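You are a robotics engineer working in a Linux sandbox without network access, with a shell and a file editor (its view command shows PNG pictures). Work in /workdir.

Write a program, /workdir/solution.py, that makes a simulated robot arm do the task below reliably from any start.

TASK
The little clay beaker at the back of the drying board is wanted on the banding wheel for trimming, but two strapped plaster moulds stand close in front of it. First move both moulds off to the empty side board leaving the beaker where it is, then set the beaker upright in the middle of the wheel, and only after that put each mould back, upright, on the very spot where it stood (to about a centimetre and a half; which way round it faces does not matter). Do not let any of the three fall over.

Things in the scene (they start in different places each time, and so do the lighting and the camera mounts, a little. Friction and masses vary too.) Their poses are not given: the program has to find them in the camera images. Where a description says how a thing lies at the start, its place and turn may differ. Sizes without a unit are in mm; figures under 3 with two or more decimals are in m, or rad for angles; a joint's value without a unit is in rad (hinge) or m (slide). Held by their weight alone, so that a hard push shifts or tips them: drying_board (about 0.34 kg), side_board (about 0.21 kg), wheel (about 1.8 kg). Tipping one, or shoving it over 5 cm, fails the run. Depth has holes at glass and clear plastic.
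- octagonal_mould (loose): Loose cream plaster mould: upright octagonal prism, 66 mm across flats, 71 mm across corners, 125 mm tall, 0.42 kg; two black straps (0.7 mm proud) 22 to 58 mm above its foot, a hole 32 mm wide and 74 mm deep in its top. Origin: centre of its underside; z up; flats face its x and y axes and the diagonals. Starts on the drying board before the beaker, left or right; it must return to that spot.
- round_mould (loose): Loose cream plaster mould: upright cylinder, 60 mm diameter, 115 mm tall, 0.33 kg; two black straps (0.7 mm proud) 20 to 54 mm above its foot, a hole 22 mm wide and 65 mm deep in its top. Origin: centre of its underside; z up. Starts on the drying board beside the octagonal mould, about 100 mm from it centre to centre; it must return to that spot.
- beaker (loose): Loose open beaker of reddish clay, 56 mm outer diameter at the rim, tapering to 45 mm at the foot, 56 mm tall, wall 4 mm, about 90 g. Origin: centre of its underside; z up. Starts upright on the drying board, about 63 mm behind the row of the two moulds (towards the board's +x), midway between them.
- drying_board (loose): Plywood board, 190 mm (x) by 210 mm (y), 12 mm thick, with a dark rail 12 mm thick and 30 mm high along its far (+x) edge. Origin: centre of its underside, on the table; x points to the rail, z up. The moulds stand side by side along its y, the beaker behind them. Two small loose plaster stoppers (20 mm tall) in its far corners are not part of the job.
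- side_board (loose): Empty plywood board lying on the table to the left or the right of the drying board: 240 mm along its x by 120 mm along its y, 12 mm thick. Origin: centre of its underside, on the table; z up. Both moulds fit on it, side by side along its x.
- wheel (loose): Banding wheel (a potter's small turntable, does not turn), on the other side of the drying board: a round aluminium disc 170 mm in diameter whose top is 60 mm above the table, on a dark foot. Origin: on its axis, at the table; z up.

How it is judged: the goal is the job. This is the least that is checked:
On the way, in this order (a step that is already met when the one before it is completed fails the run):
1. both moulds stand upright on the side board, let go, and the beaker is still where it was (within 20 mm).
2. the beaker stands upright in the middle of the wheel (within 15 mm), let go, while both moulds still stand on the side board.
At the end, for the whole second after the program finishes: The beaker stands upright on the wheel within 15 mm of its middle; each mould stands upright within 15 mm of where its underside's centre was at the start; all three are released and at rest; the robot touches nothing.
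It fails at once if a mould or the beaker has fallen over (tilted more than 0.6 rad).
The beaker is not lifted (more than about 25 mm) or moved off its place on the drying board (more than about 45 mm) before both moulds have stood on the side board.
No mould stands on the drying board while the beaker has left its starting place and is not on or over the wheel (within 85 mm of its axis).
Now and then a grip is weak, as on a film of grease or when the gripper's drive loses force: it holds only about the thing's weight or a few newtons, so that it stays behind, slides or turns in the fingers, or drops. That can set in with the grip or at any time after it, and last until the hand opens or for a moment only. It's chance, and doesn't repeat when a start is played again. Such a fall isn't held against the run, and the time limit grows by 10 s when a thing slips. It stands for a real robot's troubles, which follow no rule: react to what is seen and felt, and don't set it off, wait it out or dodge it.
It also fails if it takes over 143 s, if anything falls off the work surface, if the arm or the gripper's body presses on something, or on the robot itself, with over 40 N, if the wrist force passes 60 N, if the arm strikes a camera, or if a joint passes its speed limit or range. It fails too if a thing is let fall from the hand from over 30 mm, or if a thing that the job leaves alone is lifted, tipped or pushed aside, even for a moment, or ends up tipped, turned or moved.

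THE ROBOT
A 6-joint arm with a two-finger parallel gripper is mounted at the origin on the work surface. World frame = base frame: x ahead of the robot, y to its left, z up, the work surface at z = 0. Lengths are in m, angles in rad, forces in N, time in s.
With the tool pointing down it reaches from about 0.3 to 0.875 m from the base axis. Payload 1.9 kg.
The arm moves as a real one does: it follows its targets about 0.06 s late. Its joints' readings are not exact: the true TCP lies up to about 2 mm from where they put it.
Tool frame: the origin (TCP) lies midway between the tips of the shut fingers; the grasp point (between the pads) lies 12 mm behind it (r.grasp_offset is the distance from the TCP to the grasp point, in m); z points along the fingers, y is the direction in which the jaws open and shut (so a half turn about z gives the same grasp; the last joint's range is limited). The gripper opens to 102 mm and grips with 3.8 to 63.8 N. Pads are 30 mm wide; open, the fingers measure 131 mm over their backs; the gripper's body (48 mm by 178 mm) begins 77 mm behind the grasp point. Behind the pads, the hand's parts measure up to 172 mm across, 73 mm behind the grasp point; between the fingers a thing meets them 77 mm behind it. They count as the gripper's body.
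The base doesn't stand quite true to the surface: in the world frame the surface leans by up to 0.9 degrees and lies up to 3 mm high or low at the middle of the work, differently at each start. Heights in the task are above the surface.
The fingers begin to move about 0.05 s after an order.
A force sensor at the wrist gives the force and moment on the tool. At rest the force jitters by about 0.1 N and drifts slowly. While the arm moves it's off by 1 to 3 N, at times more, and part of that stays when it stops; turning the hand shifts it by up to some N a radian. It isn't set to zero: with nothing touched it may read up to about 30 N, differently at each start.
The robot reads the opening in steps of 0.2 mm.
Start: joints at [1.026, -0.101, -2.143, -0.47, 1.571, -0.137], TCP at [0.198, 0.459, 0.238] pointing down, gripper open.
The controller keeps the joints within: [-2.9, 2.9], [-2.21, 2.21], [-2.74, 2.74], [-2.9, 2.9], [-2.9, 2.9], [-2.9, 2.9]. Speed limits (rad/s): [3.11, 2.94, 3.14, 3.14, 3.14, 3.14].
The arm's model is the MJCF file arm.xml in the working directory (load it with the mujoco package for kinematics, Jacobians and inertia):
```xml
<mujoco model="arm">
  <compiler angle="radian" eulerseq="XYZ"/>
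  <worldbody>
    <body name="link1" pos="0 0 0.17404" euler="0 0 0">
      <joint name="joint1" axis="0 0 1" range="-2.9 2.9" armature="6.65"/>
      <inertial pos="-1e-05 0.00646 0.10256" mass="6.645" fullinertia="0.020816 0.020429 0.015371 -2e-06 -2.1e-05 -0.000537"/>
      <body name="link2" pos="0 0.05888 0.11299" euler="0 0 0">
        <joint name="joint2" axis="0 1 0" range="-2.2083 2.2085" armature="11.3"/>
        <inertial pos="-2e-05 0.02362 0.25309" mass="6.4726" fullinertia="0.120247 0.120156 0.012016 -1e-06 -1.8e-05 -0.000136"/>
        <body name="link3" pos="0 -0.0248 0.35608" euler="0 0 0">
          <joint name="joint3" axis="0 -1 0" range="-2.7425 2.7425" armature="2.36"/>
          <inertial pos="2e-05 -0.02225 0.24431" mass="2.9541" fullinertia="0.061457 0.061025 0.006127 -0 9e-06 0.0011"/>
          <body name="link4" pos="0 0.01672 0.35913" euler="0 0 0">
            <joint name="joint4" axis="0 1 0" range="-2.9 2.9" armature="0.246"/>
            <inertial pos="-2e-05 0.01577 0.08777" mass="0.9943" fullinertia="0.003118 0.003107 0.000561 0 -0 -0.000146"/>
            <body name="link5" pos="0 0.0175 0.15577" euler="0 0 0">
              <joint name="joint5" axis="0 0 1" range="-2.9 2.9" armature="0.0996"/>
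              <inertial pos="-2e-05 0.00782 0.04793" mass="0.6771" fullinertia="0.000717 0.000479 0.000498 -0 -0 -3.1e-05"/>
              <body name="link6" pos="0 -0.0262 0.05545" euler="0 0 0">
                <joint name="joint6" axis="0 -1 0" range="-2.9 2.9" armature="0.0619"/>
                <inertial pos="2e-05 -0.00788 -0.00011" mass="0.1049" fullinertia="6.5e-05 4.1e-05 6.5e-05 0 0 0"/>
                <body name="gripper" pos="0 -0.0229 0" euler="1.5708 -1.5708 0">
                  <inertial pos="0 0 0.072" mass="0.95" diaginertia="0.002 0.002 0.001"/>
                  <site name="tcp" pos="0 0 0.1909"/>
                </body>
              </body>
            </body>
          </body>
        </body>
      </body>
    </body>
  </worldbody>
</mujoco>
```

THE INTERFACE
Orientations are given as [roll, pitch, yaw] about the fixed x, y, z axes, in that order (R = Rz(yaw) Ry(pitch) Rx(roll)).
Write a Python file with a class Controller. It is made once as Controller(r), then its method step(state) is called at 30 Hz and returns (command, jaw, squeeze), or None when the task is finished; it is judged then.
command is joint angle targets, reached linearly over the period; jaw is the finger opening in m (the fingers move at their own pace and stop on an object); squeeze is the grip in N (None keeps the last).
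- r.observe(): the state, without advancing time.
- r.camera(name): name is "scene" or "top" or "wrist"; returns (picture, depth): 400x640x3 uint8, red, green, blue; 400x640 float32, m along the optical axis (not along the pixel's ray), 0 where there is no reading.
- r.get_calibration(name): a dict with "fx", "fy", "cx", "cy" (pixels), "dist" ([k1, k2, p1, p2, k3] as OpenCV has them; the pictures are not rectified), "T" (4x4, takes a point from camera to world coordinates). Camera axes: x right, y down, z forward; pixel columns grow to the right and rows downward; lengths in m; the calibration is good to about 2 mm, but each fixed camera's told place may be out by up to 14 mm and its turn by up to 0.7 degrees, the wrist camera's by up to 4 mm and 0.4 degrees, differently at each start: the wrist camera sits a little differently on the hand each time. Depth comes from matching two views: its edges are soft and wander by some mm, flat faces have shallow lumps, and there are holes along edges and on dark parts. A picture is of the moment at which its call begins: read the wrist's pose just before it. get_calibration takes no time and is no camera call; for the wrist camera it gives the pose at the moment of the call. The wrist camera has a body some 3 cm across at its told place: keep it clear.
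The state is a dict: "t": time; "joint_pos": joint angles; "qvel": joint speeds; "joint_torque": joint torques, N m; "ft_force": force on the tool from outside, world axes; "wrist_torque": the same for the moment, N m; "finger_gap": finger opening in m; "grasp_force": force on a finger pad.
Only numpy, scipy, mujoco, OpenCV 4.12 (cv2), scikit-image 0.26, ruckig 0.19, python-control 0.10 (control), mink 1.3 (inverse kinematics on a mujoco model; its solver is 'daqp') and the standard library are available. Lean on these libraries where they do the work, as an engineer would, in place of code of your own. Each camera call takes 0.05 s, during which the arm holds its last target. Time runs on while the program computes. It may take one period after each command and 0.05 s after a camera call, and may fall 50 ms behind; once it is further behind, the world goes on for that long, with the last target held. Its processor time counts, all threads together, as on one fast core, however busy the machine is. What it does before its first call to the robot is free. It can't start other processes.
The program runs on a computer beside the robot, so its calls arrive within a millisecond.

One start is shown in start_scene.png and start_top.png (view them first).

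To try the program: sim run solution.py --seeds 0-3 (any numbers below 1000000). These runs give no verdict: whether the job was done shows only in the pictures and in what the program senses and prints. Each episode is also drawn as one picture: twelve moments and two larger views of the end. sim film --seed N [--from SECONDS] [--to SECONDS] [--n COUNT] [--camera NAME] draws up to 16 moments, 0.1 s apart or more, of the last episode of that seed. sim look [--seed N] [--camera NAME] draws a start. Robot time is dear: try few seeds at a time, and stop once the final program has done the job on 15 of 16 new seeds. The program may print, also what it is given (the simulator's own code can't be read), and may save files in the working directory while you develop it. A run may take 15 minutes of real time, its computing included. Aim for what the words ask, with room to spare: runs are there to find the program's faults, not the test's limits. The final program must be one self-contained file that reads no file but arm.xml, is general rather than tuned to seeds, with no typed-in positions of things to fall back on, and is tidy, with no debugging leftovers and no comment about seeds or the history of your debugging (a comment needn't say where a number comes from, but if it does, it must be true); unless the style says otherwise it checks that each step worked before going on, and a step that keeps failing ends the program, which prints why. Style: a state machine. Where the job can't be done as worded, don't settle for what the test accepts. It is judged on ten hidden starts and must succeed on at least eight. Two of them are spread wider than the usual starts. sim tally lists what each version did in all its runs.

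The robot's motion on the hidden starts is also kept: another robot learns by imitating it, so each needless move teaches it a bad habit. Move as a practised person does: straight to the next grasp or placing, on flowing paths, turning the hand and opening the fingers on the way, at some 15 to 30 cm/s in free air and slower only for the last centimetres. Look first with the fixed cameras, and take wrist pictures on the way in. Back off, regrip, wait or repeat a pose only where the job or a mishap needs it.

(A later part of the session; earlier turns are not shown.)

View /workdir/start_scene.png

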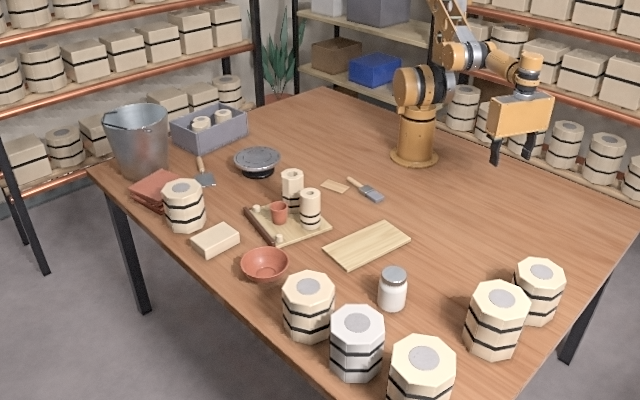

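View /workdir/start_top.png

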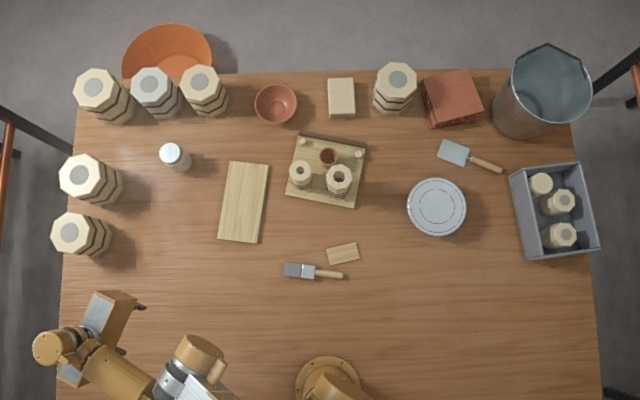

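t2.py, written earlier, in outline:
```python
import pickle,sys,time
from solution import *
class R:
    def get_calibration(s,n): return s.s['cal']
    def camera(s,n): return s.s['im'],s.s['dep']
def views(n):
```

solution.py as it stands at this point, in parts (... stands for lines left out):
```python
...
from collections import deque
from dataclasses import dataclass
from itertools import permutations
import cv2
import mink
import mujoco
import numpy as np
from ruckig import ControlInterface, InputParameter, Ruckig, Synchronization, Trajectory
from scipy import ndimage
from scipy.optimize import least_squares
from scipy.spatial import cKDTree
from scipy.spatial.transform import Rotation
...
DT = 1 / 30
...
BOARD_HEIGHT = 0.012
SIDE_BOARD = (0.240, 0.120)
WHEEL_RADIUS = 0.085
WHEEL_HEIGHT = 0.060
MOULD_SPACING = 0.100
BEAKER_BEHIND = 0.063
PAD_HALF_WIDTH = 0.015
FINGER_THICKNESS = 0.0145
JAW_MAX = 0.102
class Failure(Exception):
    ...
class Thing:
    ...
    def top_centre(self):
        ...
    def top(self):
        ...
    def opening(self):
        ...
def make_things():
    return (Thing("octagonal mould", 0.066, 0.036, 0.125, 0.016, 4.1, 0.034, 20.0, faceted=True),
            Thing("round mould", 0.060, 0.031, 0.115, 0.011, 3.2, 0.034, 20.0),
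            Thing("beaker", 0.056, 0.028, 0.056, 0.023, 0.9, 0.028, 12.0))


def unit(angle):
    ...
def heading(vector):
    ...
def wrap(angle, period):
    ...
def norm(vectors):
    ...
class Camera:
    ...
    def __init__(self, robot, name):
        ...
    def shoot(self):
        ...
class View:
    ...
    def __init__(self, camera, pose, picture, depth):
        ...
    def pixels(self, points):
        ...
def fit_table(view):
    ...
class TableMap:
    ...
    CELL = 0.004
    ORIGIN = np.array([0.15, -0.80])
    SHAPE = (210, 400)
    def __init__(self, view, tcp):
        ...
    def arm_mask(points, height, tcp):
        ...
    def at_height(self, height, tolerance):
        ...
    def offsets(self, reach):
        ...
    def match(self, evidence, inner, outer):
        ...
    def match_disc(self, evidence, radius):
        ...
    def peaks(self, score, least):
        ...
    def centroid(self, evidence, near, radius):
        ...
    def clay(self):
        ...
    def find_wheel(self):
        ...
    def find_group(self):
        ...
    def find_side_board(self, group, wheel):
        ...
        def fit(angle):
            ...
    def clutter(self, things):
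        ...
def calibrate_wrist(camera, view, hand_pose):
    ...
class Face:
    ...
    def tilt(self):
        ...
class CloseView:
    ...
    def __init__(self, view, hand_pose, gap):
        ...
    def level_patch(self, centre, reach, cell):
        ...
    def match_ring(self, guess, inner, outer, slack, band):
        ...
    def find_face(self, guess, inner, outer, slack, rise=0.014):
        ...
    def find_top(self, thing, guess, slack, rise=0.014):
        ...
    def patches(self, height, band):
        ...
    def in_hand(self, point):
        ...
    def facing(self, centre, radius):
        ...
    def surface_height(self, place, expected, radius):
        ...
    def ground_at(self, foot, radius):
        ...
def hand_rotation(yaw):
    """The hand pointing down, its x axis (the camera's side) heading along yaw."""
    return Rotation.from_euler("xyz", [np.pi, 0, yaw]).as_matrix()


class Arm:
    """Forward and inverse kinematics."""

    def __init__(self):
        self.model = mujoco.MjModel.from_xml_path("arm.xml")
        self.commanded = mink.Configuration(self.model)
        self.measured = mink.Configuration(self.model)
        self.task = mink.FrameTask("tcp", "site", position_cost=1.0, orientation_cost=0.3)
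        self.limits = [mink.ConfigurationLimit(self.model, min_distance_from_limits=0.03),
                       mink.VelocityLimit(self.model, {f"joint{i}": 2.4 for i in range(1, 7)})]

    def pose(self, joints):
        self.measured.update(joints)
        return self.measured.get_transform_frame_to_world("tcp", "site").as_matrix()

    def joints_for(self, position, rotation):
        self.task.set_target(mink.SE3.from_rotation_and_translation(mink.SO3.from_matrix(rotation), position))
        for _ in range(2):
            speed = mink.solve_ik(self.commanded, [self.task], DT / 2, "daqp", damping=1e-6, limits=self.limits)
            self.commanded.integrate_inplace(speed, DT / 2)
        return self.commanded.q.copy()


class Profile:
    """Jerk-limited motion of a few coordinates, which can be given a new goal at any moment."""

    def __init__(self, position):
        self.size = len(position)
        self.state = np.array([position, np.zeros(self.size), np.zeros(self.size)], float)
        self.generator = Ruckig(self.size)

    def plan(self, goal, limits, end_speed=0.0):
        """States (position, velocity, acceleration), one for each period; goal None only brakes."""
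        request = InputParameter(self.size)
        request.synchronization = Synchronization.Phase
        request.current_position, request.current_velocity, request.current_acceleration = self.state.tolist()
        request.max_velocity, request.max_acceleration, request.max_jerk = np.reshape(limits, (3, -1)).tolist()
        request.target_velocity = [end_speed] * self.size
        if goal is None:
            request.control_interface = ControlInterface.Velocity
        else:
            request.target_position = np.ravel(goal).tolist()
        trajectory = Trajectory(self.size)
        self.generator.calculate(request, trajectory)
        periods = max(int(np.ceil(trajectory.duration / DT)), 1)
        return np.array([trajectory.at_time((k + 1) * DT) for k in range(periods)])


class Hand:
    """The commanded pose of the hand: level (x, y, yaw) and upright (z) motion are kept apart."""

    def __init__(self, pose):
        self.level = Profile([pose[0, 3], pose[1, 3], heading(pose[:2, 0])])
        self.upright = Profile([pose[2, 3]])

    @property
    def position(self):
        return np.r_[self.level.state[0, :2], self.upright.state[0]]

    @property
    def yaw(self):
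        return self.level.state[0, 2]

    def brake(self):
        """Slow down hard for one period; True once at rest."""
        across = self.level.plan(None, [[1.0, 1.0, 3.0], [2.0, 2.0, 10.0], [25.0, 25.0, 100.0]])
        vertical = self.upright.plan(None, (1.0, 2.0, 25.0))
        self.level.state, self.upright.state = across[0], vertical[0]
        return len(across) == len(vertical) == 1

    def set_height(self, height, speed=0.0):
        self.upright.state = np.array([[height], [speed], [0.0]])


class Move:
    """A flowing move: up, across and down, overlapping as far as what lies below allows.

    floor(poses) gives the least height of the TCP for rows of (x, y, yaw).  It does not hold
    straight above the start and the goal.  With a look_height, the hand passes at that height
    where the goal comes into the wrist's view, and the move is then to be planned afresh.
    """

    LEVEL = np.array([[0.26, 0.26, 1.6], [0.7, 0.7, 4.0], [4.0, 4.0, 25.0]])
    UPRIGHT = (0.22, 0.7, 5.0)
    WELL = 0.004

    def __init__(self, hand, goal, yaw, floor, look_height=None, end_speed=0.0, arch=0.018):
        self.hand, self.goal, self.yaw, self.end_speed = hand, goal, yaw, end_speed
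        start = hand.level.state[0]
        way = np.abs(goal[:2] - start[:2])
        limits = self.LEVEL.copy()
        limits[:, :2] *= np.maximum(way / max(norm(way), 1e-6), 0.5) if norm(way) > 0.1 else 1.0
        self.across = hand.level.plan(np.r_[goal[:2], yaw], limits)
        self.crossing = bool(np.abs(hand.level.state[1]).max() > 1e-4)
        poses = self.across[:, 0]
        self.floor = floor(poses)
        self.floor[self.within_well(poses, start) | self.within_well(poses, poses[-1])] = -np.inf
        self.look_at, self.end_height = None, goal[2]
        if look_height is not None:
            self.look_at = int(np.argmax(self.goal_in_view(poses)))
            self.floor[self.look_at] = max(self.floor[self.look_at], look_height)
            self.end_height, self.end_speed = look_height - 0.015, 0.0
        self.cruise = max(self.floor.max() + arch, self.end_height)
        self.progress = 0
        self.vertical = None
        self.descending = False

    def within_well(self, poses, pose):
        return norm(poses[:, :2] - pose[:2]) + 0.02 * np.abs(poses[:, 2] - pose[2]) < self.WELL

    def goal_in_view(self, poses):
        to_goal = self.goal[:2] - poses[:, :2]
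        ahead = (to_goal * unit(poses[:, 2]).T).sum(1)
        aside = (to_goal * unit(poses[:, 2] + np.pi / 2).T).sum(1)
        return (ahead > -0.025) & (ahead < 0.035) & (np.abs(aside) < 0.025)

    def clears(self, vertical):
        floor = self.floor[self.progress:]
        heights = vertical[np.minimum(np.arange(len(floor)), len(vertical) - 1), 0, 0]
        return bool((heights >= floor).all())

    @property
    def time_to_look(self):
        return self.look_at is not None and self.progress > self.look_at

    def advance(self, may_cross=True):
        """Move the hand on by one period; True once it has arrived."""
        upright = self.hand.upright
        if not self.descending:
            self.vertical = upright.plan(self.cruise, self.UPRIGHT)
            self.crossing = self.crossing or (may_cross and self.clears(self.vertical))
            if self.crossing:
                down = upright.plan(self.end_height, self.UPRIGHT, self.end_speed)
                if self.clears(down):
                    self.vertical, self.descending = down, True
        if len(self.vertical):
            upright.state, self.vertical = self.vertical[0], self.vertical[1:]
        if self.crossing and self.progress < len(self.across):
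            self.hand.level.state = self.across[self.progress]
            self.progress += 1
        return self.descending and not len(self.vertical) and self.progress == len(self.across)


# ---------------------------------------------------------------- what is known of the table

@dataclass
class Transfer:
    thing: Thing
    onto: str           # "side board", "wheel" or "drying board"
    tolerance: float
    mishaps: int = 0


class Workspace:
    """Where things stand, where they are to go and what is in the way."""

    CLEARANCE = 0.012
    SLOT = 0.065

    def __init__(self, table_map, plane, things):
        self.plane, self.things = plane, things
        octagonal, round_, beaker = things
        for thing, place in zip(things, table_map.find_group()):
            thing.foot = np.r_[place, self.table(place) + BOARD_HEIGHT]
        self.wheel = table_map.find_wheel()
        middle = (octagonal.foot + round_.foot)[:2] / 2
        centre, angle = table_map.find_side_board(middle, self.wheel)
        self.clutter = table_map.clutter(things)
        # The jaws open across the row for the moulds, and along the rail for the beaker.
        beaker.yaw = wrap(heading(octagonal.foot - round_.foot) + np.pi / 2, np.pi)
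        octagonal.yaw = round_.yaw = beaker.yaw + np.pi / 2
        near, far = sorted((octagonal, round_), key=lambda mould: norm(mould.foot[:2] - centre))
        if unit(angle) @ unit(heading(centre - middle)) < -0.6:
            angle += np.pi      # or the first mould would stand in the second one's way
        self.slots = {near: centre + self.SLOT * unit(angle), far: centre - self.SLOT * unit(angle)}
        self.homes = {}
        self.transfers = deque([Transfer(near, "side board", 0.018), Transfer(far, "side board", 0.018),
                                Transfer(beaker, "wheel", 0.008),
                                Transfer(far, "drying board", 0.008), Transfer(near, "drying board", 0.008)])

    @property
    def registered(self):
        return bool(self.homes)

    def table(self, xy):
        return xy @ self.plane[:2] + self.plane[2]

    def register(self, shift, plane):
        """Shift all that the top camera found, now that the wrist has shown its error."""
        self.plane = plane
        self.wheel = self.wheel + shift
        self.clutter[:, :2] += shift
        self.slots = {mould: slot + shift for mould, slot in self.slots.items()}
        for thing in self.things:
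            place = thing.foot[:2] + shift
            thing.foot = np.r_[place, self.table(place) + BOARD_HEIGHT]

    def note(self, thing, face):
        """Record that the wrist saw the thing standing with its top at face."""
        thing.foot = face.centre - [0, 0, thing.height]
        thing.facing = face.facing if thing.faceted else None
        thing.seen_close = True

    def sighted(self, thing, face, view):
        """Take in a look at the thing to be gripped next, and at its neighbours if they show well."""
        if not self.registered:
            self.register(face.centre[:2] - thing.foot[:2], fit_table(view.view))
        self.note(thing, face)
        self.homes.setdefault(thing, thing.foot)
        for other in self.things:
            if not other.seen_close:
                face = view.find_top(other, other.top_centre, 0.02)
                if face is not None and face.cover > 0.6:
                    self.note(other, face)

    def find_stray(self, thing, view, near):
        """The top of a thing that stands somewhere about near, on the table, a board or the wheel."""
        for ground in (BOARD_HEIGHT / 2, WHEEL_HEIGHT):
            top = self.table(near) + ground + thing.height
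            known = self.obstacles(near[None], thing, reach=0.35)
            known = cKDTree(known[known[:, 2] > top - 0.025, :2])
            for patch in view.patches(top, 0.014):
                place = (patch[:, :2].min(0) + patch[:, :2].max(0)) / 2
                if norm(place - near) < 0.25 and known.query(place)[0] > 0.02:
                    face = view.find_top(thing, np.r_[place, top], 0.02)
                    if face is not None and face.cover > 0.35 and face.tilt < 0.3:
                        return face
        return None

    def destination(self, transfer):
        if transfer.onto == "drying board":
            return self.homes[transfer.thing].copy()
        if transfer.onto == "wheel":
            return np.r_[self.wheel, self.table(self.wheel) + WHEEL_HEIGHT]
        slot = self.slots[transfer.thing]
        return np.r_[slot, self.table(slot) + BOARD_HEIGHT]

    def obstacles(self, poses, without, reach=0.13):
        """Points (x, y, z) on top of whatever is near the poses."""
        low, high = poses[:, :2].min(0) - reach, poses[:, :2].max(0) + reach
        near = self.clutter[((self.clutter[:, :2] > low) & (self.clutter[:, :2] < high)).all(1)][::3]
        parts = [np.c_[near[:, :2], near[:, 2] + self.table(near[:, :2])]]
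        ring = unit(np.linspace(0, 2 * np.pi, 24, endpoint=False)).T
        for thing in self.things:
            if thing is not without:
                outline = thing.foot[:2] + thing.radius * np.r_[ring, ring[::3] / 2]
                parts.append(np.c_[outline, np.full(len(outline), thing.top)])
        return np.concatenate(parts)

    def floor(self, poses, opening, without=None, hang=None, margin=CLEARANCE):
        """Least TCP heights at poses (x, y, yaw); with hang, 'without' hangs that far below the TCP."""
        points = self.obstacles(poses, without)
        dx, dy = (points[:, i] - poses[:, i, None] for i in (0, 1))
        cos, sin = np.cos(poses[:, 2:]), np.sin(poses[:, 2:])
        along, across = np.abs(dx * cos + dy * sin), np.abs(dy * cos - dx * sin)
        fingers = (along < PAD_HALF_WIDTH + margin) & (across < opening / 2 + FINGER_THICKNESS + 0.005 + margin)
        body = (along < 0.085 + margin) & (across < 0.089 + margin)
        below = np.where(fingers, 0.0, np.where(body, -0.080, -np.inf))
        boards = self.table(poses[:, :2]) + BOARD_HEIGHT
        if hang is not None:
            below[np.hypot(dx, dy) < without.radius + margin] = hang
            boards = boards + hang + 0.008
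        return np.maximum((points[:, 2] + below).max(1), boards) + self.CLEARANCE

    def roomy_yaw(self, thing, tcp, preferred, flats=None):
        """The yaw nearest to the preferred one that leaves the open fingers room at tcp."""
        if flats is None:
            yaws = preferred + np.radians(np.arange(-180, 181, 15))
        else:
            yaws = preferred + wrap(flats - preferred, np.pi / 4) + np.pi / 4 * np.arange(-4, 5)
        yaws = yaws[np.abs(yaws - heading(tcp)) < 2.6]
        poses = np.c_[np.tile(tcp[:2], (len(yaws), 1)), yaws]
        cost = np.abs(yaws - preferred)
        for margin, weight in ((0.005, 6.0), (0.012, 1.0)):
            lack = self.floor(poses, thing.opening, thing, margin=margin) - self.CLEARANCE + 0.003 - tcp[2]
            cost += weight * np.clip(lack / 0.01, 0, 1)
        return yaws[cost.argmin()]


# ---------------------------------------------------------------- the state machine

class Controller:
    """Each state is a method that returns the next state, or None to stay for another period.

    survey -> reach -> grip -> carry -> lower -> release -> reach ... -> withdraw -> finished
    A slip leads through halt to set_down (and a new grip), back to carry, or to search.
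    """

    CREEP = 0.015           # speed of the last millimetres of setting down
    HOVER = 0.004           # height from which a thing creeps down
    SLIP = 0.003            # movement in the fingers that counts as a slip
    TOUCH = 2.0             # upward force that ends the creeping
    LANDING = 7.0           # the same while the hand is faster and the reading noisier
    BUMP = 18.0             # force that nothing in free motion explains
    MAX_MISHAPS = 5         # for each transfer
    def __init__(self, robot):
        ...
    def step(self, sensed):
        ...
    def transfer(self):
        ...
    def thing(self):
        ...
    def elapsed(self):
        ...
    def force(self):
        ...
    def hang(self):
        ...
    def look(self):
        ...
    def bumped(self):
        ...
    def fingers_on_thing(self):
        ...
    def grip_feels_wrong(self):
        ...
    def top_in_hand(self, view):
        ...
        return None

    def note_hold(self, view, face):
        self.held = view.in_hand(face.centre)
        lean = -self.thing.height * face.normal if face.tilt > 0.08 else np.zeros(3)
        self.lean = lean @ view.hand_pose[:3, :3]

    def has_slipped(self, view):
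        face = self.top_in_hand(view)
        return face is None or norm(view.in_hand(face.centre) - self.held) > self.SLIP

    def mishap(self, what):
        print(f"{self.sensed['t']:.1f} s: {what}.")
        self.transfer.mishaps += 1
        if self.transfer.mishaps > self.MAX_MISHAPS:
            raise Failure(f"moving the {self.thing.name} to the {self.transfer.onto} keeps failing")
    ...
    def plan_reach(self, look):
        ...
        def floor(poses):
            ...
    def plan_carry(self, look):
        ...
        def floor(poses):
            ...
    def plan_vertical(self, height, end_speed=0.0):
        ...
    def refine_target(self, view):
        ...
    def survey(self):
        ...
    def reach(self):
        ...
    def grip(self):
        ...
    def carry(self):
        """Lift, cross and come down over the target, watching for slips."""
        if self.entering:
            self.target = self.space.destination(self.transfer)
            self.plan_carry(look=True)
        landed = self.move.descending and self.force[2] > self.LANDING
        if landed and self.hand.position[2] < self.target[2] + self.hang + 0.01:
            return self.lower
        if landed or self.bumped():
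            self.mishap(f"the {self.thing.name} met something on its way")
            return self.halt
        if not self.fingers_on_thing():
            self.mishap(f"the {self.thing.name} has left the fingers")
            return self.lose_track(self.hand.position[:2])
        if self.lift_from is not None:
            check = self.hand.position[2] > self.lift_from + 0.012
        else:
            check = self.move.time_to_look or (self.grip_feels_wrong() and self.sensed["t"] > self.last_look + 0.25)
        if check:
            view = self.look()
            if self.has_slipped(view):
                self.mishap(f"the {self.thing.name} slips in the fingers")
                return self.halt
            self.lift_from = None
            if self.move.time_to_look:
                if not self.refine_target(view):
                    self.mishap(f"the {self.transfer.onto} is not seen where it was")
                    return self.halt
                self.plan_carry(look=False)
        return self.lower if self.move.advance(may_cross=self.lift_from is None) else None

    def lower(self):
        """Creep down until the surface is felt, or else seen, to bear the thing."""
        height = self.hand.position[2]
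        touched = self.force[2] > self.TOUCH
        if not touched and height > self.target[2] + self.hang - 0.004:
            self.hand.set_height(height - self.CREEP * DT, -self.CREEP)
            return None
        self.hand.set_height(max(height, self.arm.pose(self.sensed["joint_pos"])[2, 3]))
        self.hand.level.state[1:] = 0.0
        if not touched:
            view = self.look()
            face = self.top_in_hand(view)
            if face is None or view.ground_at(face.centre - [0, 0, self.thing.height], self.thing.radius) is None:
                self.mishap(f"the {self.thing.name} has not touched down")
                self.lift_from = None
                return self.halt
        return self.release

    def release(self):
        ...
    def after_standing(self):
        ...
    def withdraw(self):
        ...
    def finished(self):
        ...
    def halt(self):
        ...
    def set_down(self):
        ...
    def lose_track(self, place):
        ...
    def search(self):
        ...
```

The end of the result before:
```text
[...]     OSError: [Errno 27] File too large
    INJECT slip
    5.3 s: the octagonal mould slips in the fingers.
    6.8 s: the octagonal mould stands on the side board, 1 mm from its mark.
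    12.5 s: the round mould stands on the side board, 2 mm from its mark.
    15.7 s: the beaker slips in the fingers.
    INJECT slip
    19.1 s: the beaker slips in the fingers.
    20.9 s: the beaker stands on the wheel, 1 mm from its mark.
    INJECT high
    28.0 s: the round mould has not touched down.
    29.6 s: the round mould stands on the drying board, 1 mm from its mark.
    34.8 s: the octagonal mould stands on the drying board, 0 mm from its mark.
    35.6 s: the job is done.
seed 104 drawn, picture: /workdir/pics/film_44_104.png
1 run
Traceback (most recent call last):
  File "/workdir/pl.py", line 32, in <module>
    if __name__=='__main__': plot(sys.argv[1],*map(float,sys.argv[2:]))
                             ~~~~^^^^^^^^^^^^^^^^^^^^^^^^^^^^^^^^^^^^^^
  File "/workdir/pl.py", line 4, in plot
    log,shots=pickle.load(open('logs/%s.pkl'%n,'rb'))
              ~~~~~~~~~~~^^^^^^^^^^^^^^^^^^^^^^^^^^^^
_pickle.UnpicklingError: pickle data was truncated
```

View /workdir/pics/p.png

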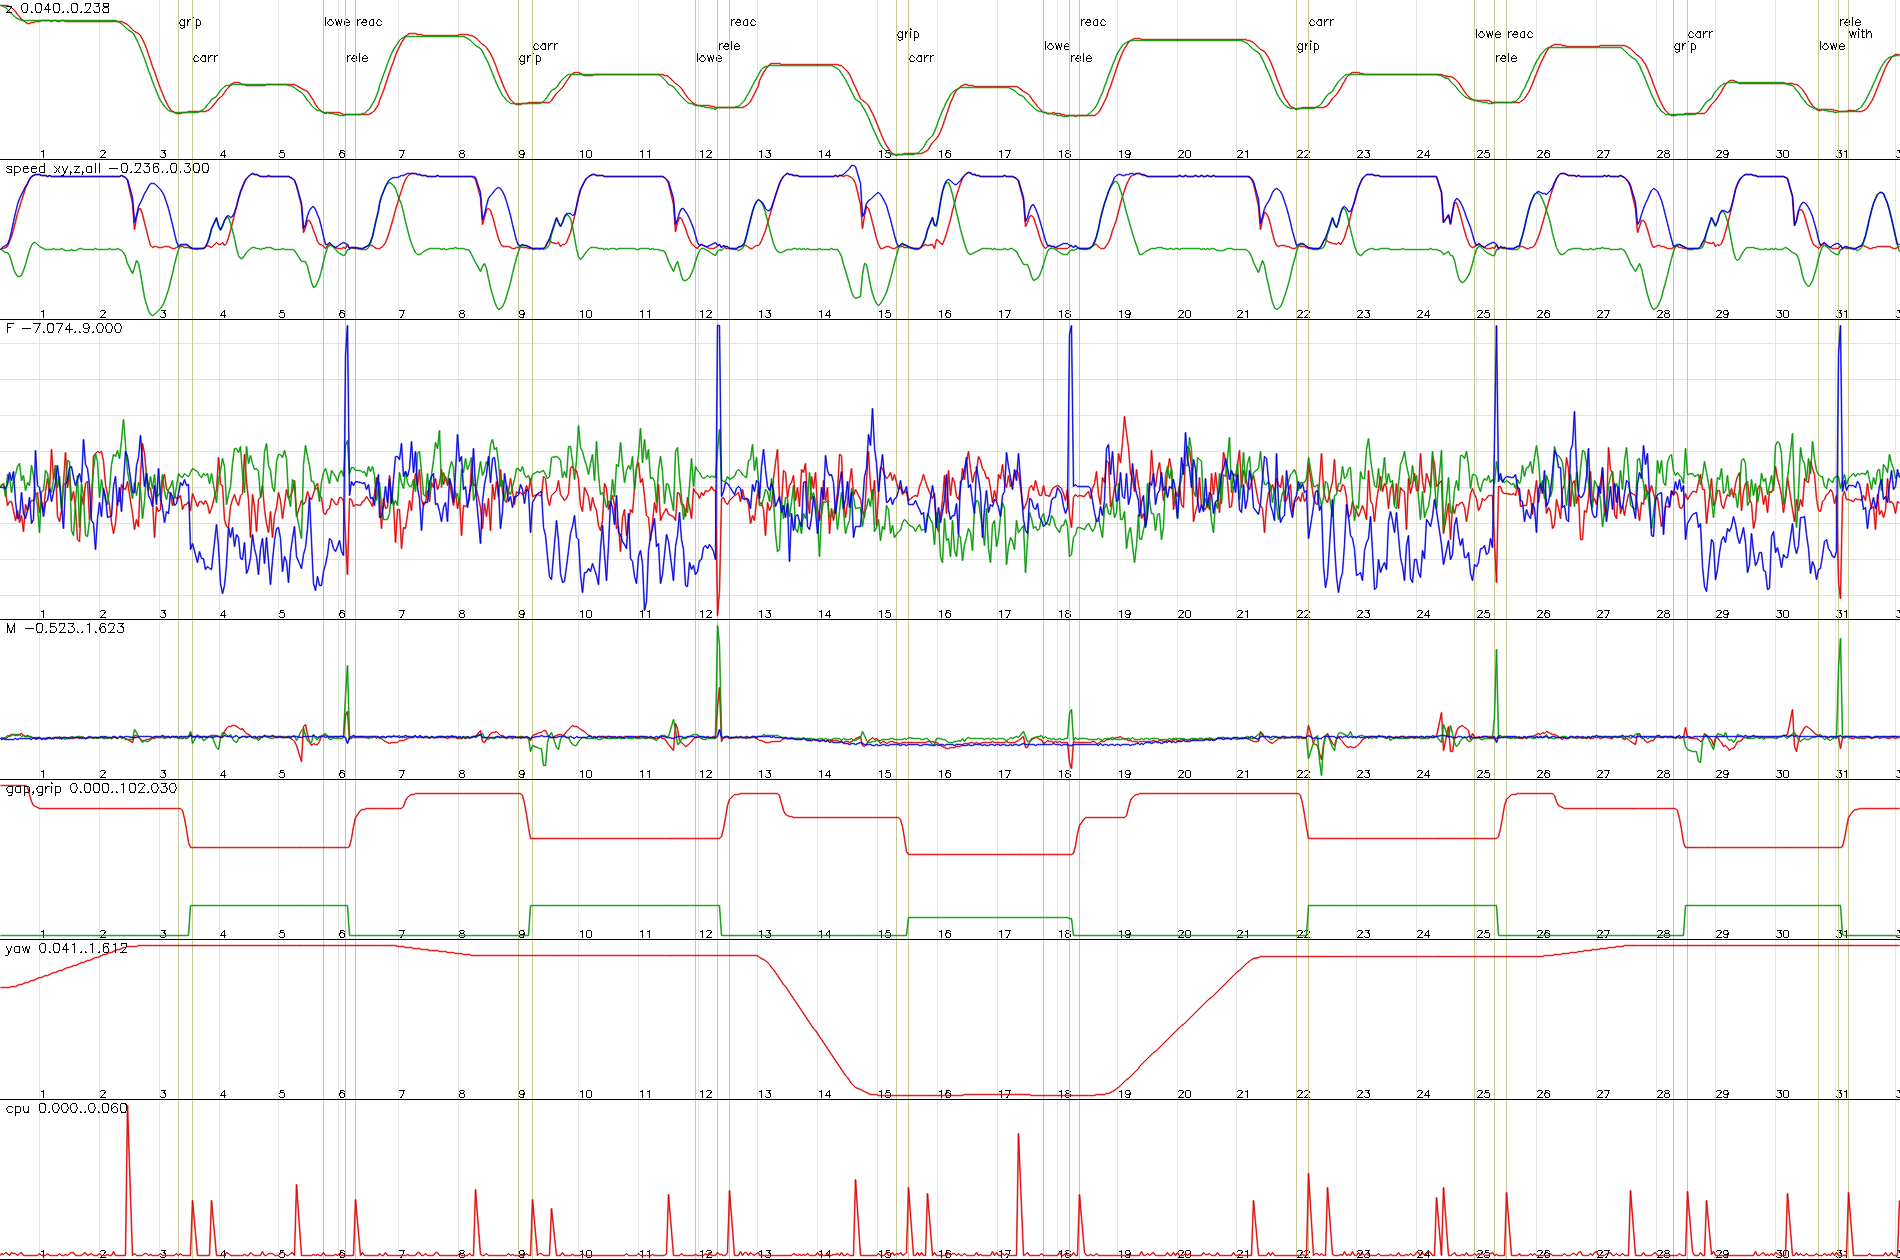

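```bash
cd /workdir; python - <<'E'
def rep(s,a,b):
    assert s.count(a)==1,a
    return s.replace(a,b)
s=open('solution.py').read()
s=rep(s,'''    def has_slipped(self, view):
        face = self.top_in_hand(view)
        return face is None or norm(view.in_hand(face.centre) - self.held) > self.SLIP
''','''    def still_held(self, view):
        """False if the thing has slid out or aside; seating a little deeper is only noted."""
        face = self.top_in_hand(view)
        if face is None:
            return False
        shift = view.in_hand(face.centre) - self.held
        if norm(shift[:2]) > self.SLIP or not -self.SEATING < shift[2] < self.SLIP:
            return False
        self.note_hold(view, face)
        return True
''')
s=rep(s,"if self.has_slipped(view):","if not self.still_held(view):")
s=rep(s,"    TOUCH = 2.0 ","    SEATING = 0.007         # how far a tapered thing may ride up between the pads\n    TOUCH = 2.0 ")
s=rep(s,"self.target[2] + self.hang - 0.004:","self.target[2] + self.hang - self.SEATING:")
s=rep(s,"0.9, 0.028, 12.0","0.9, 0.030, 12.0")
open('solution.py','w').write(s)
E
sed -i 's/\[0,0,.028\]/[0,0,.030]/' t7.py; python t7.py | grep "yaw \["; rm logs/15.pkl; awk 'length>120' solution.py; sim run solution.py --seeds 200-207
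```

```text
   yaw [2.3819 2.3819]
   yaw [-15.2032 -15.2032]
   yaw [12.4309 12.4309]
   yaw [-5.683 -5.683]
   yaw [-1.1758 -1.1758]
   yaw [2.3552 2.3552]
   yaw [-6.0571 -6.0571]
   yaw [16.3487 16.3487]
   yaw [-12.0481 -12.0481]
   yaw [14.4943 44.4943]
   yaw [-15.6654 -15.6654]
   yaw [-6.6474 -6.6474]
seed 200: ran (32.19 s, 0.23 s of it while the program computed)
  peaks (forces smoothed over 0.04 s; joint_speed as a share of its limit): {'wrist_N': 16.21, 'joint_speed': 0.27}
  printed:
    6.7 s: the octagonal mould stands on the side board, 1 mm from its mark.
    12.3 s: the round mould stands on the side board, 0 mm from its mark.
    18.2 s: the beaker stands on the wheel, 1 mm from its mark.
    24.9 s: the round mould stands on the drying board, 1 mm from its mark.
    30.0 s: the octagonal mould stands on the drying board, 1 mm from its mark.
    30.8 s: the job is done.
seed 201: ran (32.17 s, 0.21 s of it while the program computed)
  peaks (forces smoothed over 0.04 s; joint_speed as a share of its limit): {'wrist_N': 13.42, 'joint_speed': 0.26}
  printed:
    6.0 s: the round mould stands on the side board, 1 mm from its mark.
    12.2 s: the octagonal mould stands on the side board, 1 mm from its mark.
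    18.0 s: the beaker stands on the wheel, 1 mm from its mark.
    24.7 s: the octagonal mould stands on the drying board, 1 mm from its mark.
    30.0 s: the round mould stands on the drying board, 1 mm from its mark.
    30.8 s: the job is done.
seed 202: ran (31.81 s, 0.21 s of it while the program computed)
  peaks (forces smoothed over 0.04 s; joint_speed as a share of its limit): {'wrist_N': 14.31, 'joint_speed': 0.52}
  printed:
    6.4 s: the octagonal mould stands on the side board, 1 mm from its mark.
    12.0 s: the round mould stands on the side board, 1 mm from its mark.
    17.8 s: the beaker stands on the wheel, 1 mm from its mark.
    24.5 s: the round mould stands on the drying board, 1 mm from its mark.
    29.6 s: the octagonal mould stands on the drying board, 1 mm from its mark.
    30.5 s: the job is done.
seed 203: ran (33.07 s, 0.21 s of it while the program computed)
  peaks (forces smoothed over 0.04 s; joint_speed as a share of its limit): {'wrist_N': 13.06, 'joint_speed': 0.34}
  printed:
    6.0 s: the round mould stands on the side board, 1 mm from its mark.
    12.3 s: the octagonal mould stands on the side board, 2 mm from its mark.
    18.2 s: the beaker stands on the wheel, 1 mm from its mark.
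    25.2 s: the octagonal mould stands on the drying board, 1 mm from its mark.
    30.9 s: the round mould stands on the drying board, 1 mm from its mark.
    31.7 s: the job is done.
seed 204: ran (31.16 s, 0.19 s of it while the program computed)
  peaks (forces smoothed over 0.04 s; joint_speed as a share of its limit): {'wrist_N': 13.73, 'joint_speed': 0.41}
  printed:
    5.8 s: the round mould stands on the side board, 1 mm from its mark.
    11.4 s: the octagonal mould stands on the side board, 0 mm from its mark.
    17.3 s: the beaker stands on the wheel, 1 mm from its mark.
    24.0 s: the octagonal mould stands on the drying board, 1 mm from its mark.
    29.0 s: the round mould stands on the drying board, 1 mm from its mark.
    29.8 s: the job is done.
seed 205: ran (32.1 s, 0.22 s of it while the program computed)
  peaks (forces smoothed over 0.04 s; joint_speed as a share of its limit): {'wrist_N': 11.65, 'joint_speed': 0.25}
  printed:
    6.2 s: the round mould stands on the side board, 0 mm from its mark.
    12.0 s: the octagonal mould stands on the side board, 0 mm from its mark.
    17.8 s: the beaker stands on the wheel, 1 mm from its mark.
    24.5 s: the octagonal mould stands on the drying board, 1 mm from its mark.
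    29.9 s: the round mould stands on the drying board, 0 mm from its mark.
    30.8 s: the job is done.
seed 206: ran (31.95 s, 0.2 s of it while the program computed)
  peaks (forces smoothed over 0.04 s; joint_speed as a share of its limit): {'wrist_N': 14.08, 'joint_speed': 0.51}
  printed:
    6.6 s: the octagonal mould stands on the side board, 1 mm from its mark.
    12.2 s: the round mould stands on the side board, 1 mm from its mark.
    18.1 s: the beaker stands on the wheel, 1 mm from its mark.
    24.8 s: the round mould stands on the drying board, 0 mm from its mark.
    29.8 s: the octagonal mould stands on the drying board, 0 mm from its mark.
    30.6 s: the job is done.
seed 207: ran (31.82 s, 0.23 s of it while the program computed)
  peaks (forces smoothed over 0.04 s; joint_speed as a share of its limit): {'wrist_N': 14.68, 'joint_speed': 0.56}
  printed:
    6.5 s: the round mould stands on the side board, 1 mm from its mark.
    12.2 s: the octagonal mould stands on the side board, 1 mm from its mark.
    17.8 s: the beaker stands on the wheel, 1 mm from its mark.
    24.4 s: the octagonal mould stands on the drying board, 1 mm from its mark.
    29.6 s: the round mould stands on the drying board, 1 mm from its mark.
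    30.5 s: the job is done.
seed 200 drawn, picture: /workdir/pics/film_52_200.png
seed 201 drawn, picture: /workdir/pics/film_52_201.png
seed 202 drawn, picture: /workdir/pics/film_52_202.png
seed 203 drawn, picture: /workdir/pics/film_52_203.png
seed 204 drawn, picture: /workdir/pics/film_52_204.png
seed 205 drawn, picture: /workdir/pics/film_52_205.png
seed 206 drawn, picture: /workdir/pics/film_52_206.png
seed 207 drawn, picture: /workdir/pics/film_52_207.png
8 run
```

```bash
cd /workdir; sim run solution.py --seeds 208-215 | grep -v "drawn\|stands on the side"; python - <<'E'
import glob,cv2,numpy as np
ims=[]
for s in range(200,216):
    im=cv2.imread(glob.glob('pics/film_*_%d.png'%s)[0])
    a=np.hstack([cv2.resize(im[450:675,900:1200][40:180,20:240],None,fx=1.6,fy=1.6)[:220,:330],cv2.resize(im[675:1125,600:1200][110:300,130:480],(405,220))[:, :]]);ims.append(a)
ims+= [ims[0]*0]*2
cv2.imwrite('pics/m.png',np.vstack([np.hstack(ims[i:i+3]) for i in range(0,18,3)]))
E
sim tally | tail -20
```

View /workdir/pics/m.png

```text
seed 208: ran (33.84 s, 0.19 s of it while the program computed)
  peaks (forces smoothed over 0.04 s; joint_speed as a share of its limit): {'wrist_N': 11.83, 'joint_speed': 0.45}
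  printed:
    18.8 s: the beaker stands on the wheel, 1 mm from its mark.
    26.0 s: the round mould stands on the drying board, 0 mm from its mark.
    31.6 s: the octagonal mould stands on the drying board, 1 mm from its mark.
    32.5 s: the job is done.
seed 209: ran (33.35 s, 0.2 s of it while the program computed)
  peaks (forces smoothed over 0.04 s; joint_speed as a share of its limit): {'wrist_N': 15.21, 'joint_speed': 0.54}
  printed:
    18.5 s: the beaker stands on the wheel, 1 mm from its mark.
    25.6 s: the octagonal mould stands on the drying board, 1 mm from its mark.
    31.1 s: the round mould stands on the drying board, 0 mm from its mark.
    32.0 s: the job is done.
seed 210: ran (33.16 s, 0.19 s of it while the program computed)
  peaks (forces smoothed over 0.04 s; joint_speed as a share of its limit): {'wrist_N': 13.92, 'joint_speed': 0.49}
  printed:
    18.5 s: the beaker stands on the wheel, 0 mm from its mark.
    25.4 s: the round mould stands on the drying board, 0 mm from its mark.
    31.0 s: the octagonal mould stands on the drying board, 0 mm from its mark.
    31.8 s: the job is done.
seed 211: ran (33.58 s, 0.18 s of it while the program computed)
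  peaks (forces smoothed over 0.04 s; joint_speed as a share of its limit): {'wrist_N': 13.39, 'joint_speed': 0.25}
  printed:
    18.7 s: the beaker stands on the wheel, 1 mm from its mark.
    25.7 s: the round mould stands on the drying board, 0 mm from its mark.
    31.4 s: the octagonal mould stands on the drying board, 1 mm from its mark.
    32.2 s: the job is done.
seed 212: ran (31.69 s, 0.19 s of it while the program computed)
  peaks (forces smoothed over 0.04 s; joint_speed as a share of its limit): {'wrist_N': 14.61, 'joint_speed': 0.51}
  printed:
    18.0 s: the beaker stands on the wheel, 1 mm from its mark.
    24.6 s: the round mould stands on the drying board, 0 mm from its mark.
    29.5 s: the octagonal mould stands on the drying board, 0 mm from its mark.
    30.3 s: the job is done.
seed 213: ran (32.73 s, 0.2 s of it while the program computed)
  peaks (forces smoothed over 0.04 s; joint_speed as a share of its limit): {'wrist_N': 13.75, 'joint_speed': 0.28}
  printed:
    18.3 s: the beaker stands on the wheel, 0 mm from its mark.
    25.3 s: the octagonal mould stands on the drying board, 1 mm from its mark.
    30.5 s: the round mould stands on the drying board, 1 mm from its mark.
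    31.4 s: the job is done.
seed 214: ran (31.74 s, 0.21 s of it while the program computed)
  peaks (forces smoothed over 0.04 s; joint_speed as a share of its limit): {'wrist_N': 16.03, 'joint_speed': 0.54}
  printed:
    17.8 s: the beaker stands on the wheel, 1 mm from its mark.
    24.3 s: the octagonal mould stands on the drying board, 0 mm from its mark.
    29.5 s: the round mould stands on the drying board, 1 mm from its mark.
    30.4 s: the job is done.
seed 215: ran (33.39 s, 0.23 s of it while the program computed)
  peaks (forces smoothed over 0.04 s; joint_speed as a share of its limit): {'wrist_N': 13.16, 'joint_speed': 0.26}
  printed:
    18.6 s: the beaker stands on the wheel, 1 mm from its mark.
    25.6 s: the round mould stands on the drying board, 1 mm from its mark.
    31.2 s: the octagonal mould stands on the drying board, 1 mm from its mark.
    32.0 s: the job is done.
8 run
version 1, cap.py: 1 runs, on seeds 0; peak wrist force 0 N, highest fall 0 mm, largest shift of a thing to be left alone 0 mm
version 2, cap.py: 11 runs, on seeds 1-11; peak wrist force 0 N, highest fall 0 mm, largest shift of a thing to be left alone 0 mm
version 3, dev.py: 11 runs, on seeds 0-10; peak wrist force 23 N, highest fall 0 mm, largest shift of a thing to be left alone 3 mm
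version 4, inj.py: 4 runs, on seeds 11-12; peak wrist force 11 N, highest fall 65 mm, largest shift of a thing to be left alone 405 mm
version 5, solution.py: 16 runs, on seeds 100-115; peak wrist force 18 N, highest fall 13 mm, largest shift of a thing to be left alone 3 mm
version 6, inj2.py: 1 runs, on seeds 104; peak wrist force 15 N, highest fall 0 mm, largest shift of a thing to be left alone 1 mm
version 7, solution.py as it stands: 16 runs, on seeds 200-215; peak wrist force 16 N, highest fall 0 mm, largest shift of a thing to be left alone 2 mm
```

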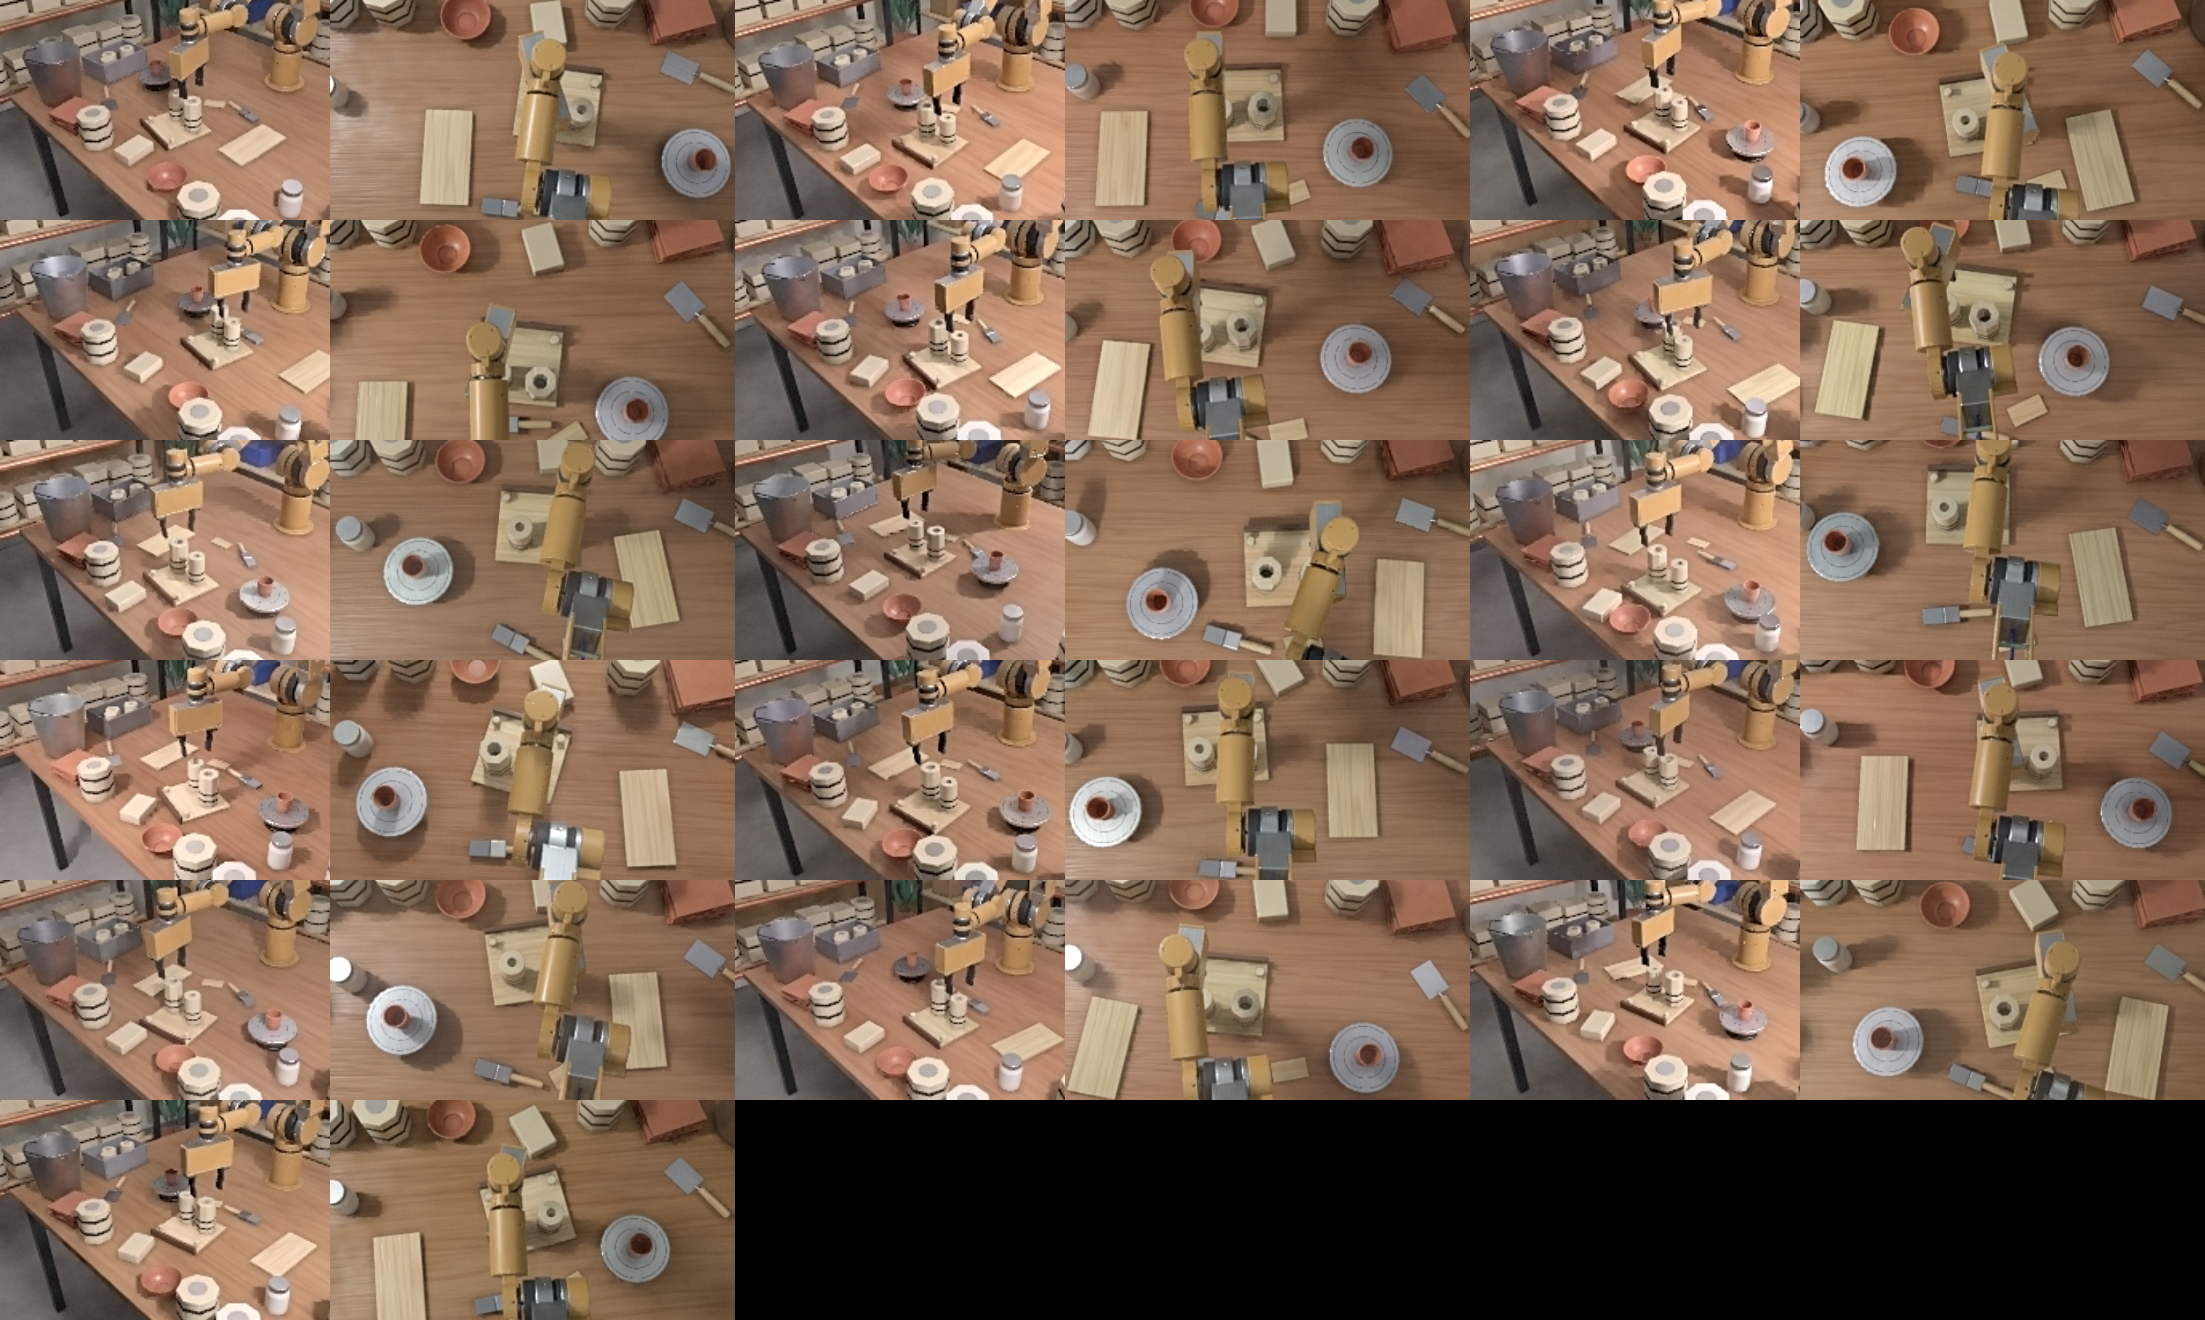

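```bash
cd /workdir; sim tally solution.py | tail -30; cat > t9.py <<'E'
from t2 import *
# stopper and board-corner positions over a run, from the logged wrist pictures
for n in (1,2,3,4,5,6,7,8,9,10):
    ref=None; out=[]
    for s,cv in views(n):
        if s['state'] not in('reach','grip','release','withdraw'): continue
        if ref is None:
            th=Thing(**pickle.loads(s['thing'])); f=cv.find_top(th,th.top_centre,.04); z=f.centre[2]-th.height+.02; c=f.centre[:2]; ref=[]
        for p in cv.patches(z,.003):
            ext=np.ptp(p[:,:2],axis=0); m=(p[:,:2].min(0)+p[:,:2].max(0))/2
            if (ext>.015).all() and (ext<.028).all() and norm(m-c)<.2:
                for r in ref:
                    if norm(r[0][1]-m)<.012: r.append((s['sensed']['t'],m));break
                else: ref.append([(s['sensed']['t'],m)])
    for r in ref:
        if len(r)>3: print(n,r[0][1],[(int(t),*np.rint((m-r[0][1])*1e3).astype(int).tolist()) for t,m in r])
E
python t9.py
```

```text
version 1, cap.py: 1 runs, on seeds 0; peak wrist force 0 N, highest fall 0 mm, largest shift of a thing to be left alone 0 mm
version 2, cap.py: 11 runs, on seeds 1-11; peak wrist force 0 N, highest fall 0 mm, largest shift of a thing to be left alone 0 mm
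version 3, dev.py: 11 runs, on seeds 0-10; peak wrist force 23 N, highest fall 0 mm, largest shift of a thing to be left alone 3 mm
version 4, inj.py: 4 runs, on seeds 11-12; peak wrist force 11 N, highest fall 65 mm, largest shift of a thing to be left alone 405 mm
version 5, solution.py: 16 runs, on seeds 100-115; peak wrist force 18 N, highest fall 13 mm, largest shift of a thing to be left alone 3 mm
version 6, inj2.py: 1 runs, on seeds 104; peak wrist force 15 N, highest fall 0 mm, largest shift of a thing to be left alone 1 mm
version 7, solution.py as it stands: 16 runs, on seeds 200-215; peak wrist force 16 N, highest fall 0 mm, largest shift of a thing to be left alone 2 mm
1 [0.6672 0.1013] [(2, 0, 0), (3, 0, 1), (8, -1, 0), (9, 1, 1), (14, 1, 2), (15, 0, 1), (25, 1, 1), (30, 1, 0), (31, 1, 1)]
1 [ 0.6757 -0.0679] [(3, 0, 0), (14, 2, -1), (15, 1, -1), (21, -1, -1), (31, 2, -2)]
2 [0.7414 0.1379] [(3, 0, 0), (14, 0, 0), (15, 2, 0), (25, 2, 0), (30, 1, 0)]
2 [ 0.7052 -0.0284] [(3, 0, 0), (14, 0, 0), (15, 2, 0), (30, 2, 1)]
3 [0.7214 0.1773] [(8, 0, 0), (10, 1, 1), (15, 1, 0), (16, 2, 1), (26, 1, 1)]
4 [0.6905 0.1235] [(2, 0, 0), (3, -1, 1), (7, 0, 1), (9, 0, 2), (14, 0, 0), (15, 0, 1), (16, 0, 1), (16, 0, 1), (26, 1, 2), (31, 0, 1), (32, 1, 2)]
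4 [ 0.6481 -0.0419] [(14, 0, 0), (15, 0, 0), (16, 1, 0), (16, 0, 0), (22, -2, -3), (28, -1, -2)]
5 [0.6801 0.087 ] [(3, 0, 0), (8, -1, 1), (9, 0, -2), (14, 2, 0), (14, 2, 0), (20, 0, 1), (30, 1, 1), (30, 1, 1)]
6 [0.6745 0.2075] [(2, 0, 0), (3, 1, 0), (8, 2, 0), (9, 1, 1), (14, 0, 0), (15, 1, 0), (25, 1, 1), (31, 2, 0), (32, 2, -1)]
7 [0.7408 0.1556] [(8, 0, 0), (9, 0, 0), (15, 2, 0), (25, 0, 0), (30, 1, 1)]
8 [0.6818 0.2713] [(2, 0, 0), (3, 1, 0), (7, 2, 0), (8, 0, 0), (12, 2, 0), (13, 2, 0), (23, 1, 0), (25, 3, -2), (28, 2, 1), (29, 3, 1)]
9 [ 0.653  -0.0447] [(3, 0, 0), (4, 1, -1), (8, 0, -1), (9, 1, 0), (14, 1, -2), (14, 2, -1), (24, 2, -1), (29, 1, -2), (30, 0, -1)]
9 [ 0.628  -0.2146] [(4, 0, 0), (14, 1, 0), (14, 1, 0), (29, 0, 0)]
10 [0.7302 0.0302] [(4, 0, 0), (9, 0, -2), (10, 0, -1), (15, 2, 0), (16, 2, -2), (26, 1, -1)]
```

```bash
cd /workdir; mkdir -p scratch; mv cap.py dev.py inj.py inj2.py drop.py pl.py plan.txt t[0-9].py v.py v2.py v3.py data logs scratch/; rm -rf __pycache__; grep -n -i "seed\|dbg\|debug\|open(" solution.py; sim tally | tail -1; ls
```

```text
version 7, solution.py as it stands: 16 runs, on seeds 200-215; peak wrist force 16 N, highest fall 0 mm, largest shift of a thing to be left alone 2 mm
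arm.xml
pics
scratch
solution.py
start_scene.png
start_top.png
```

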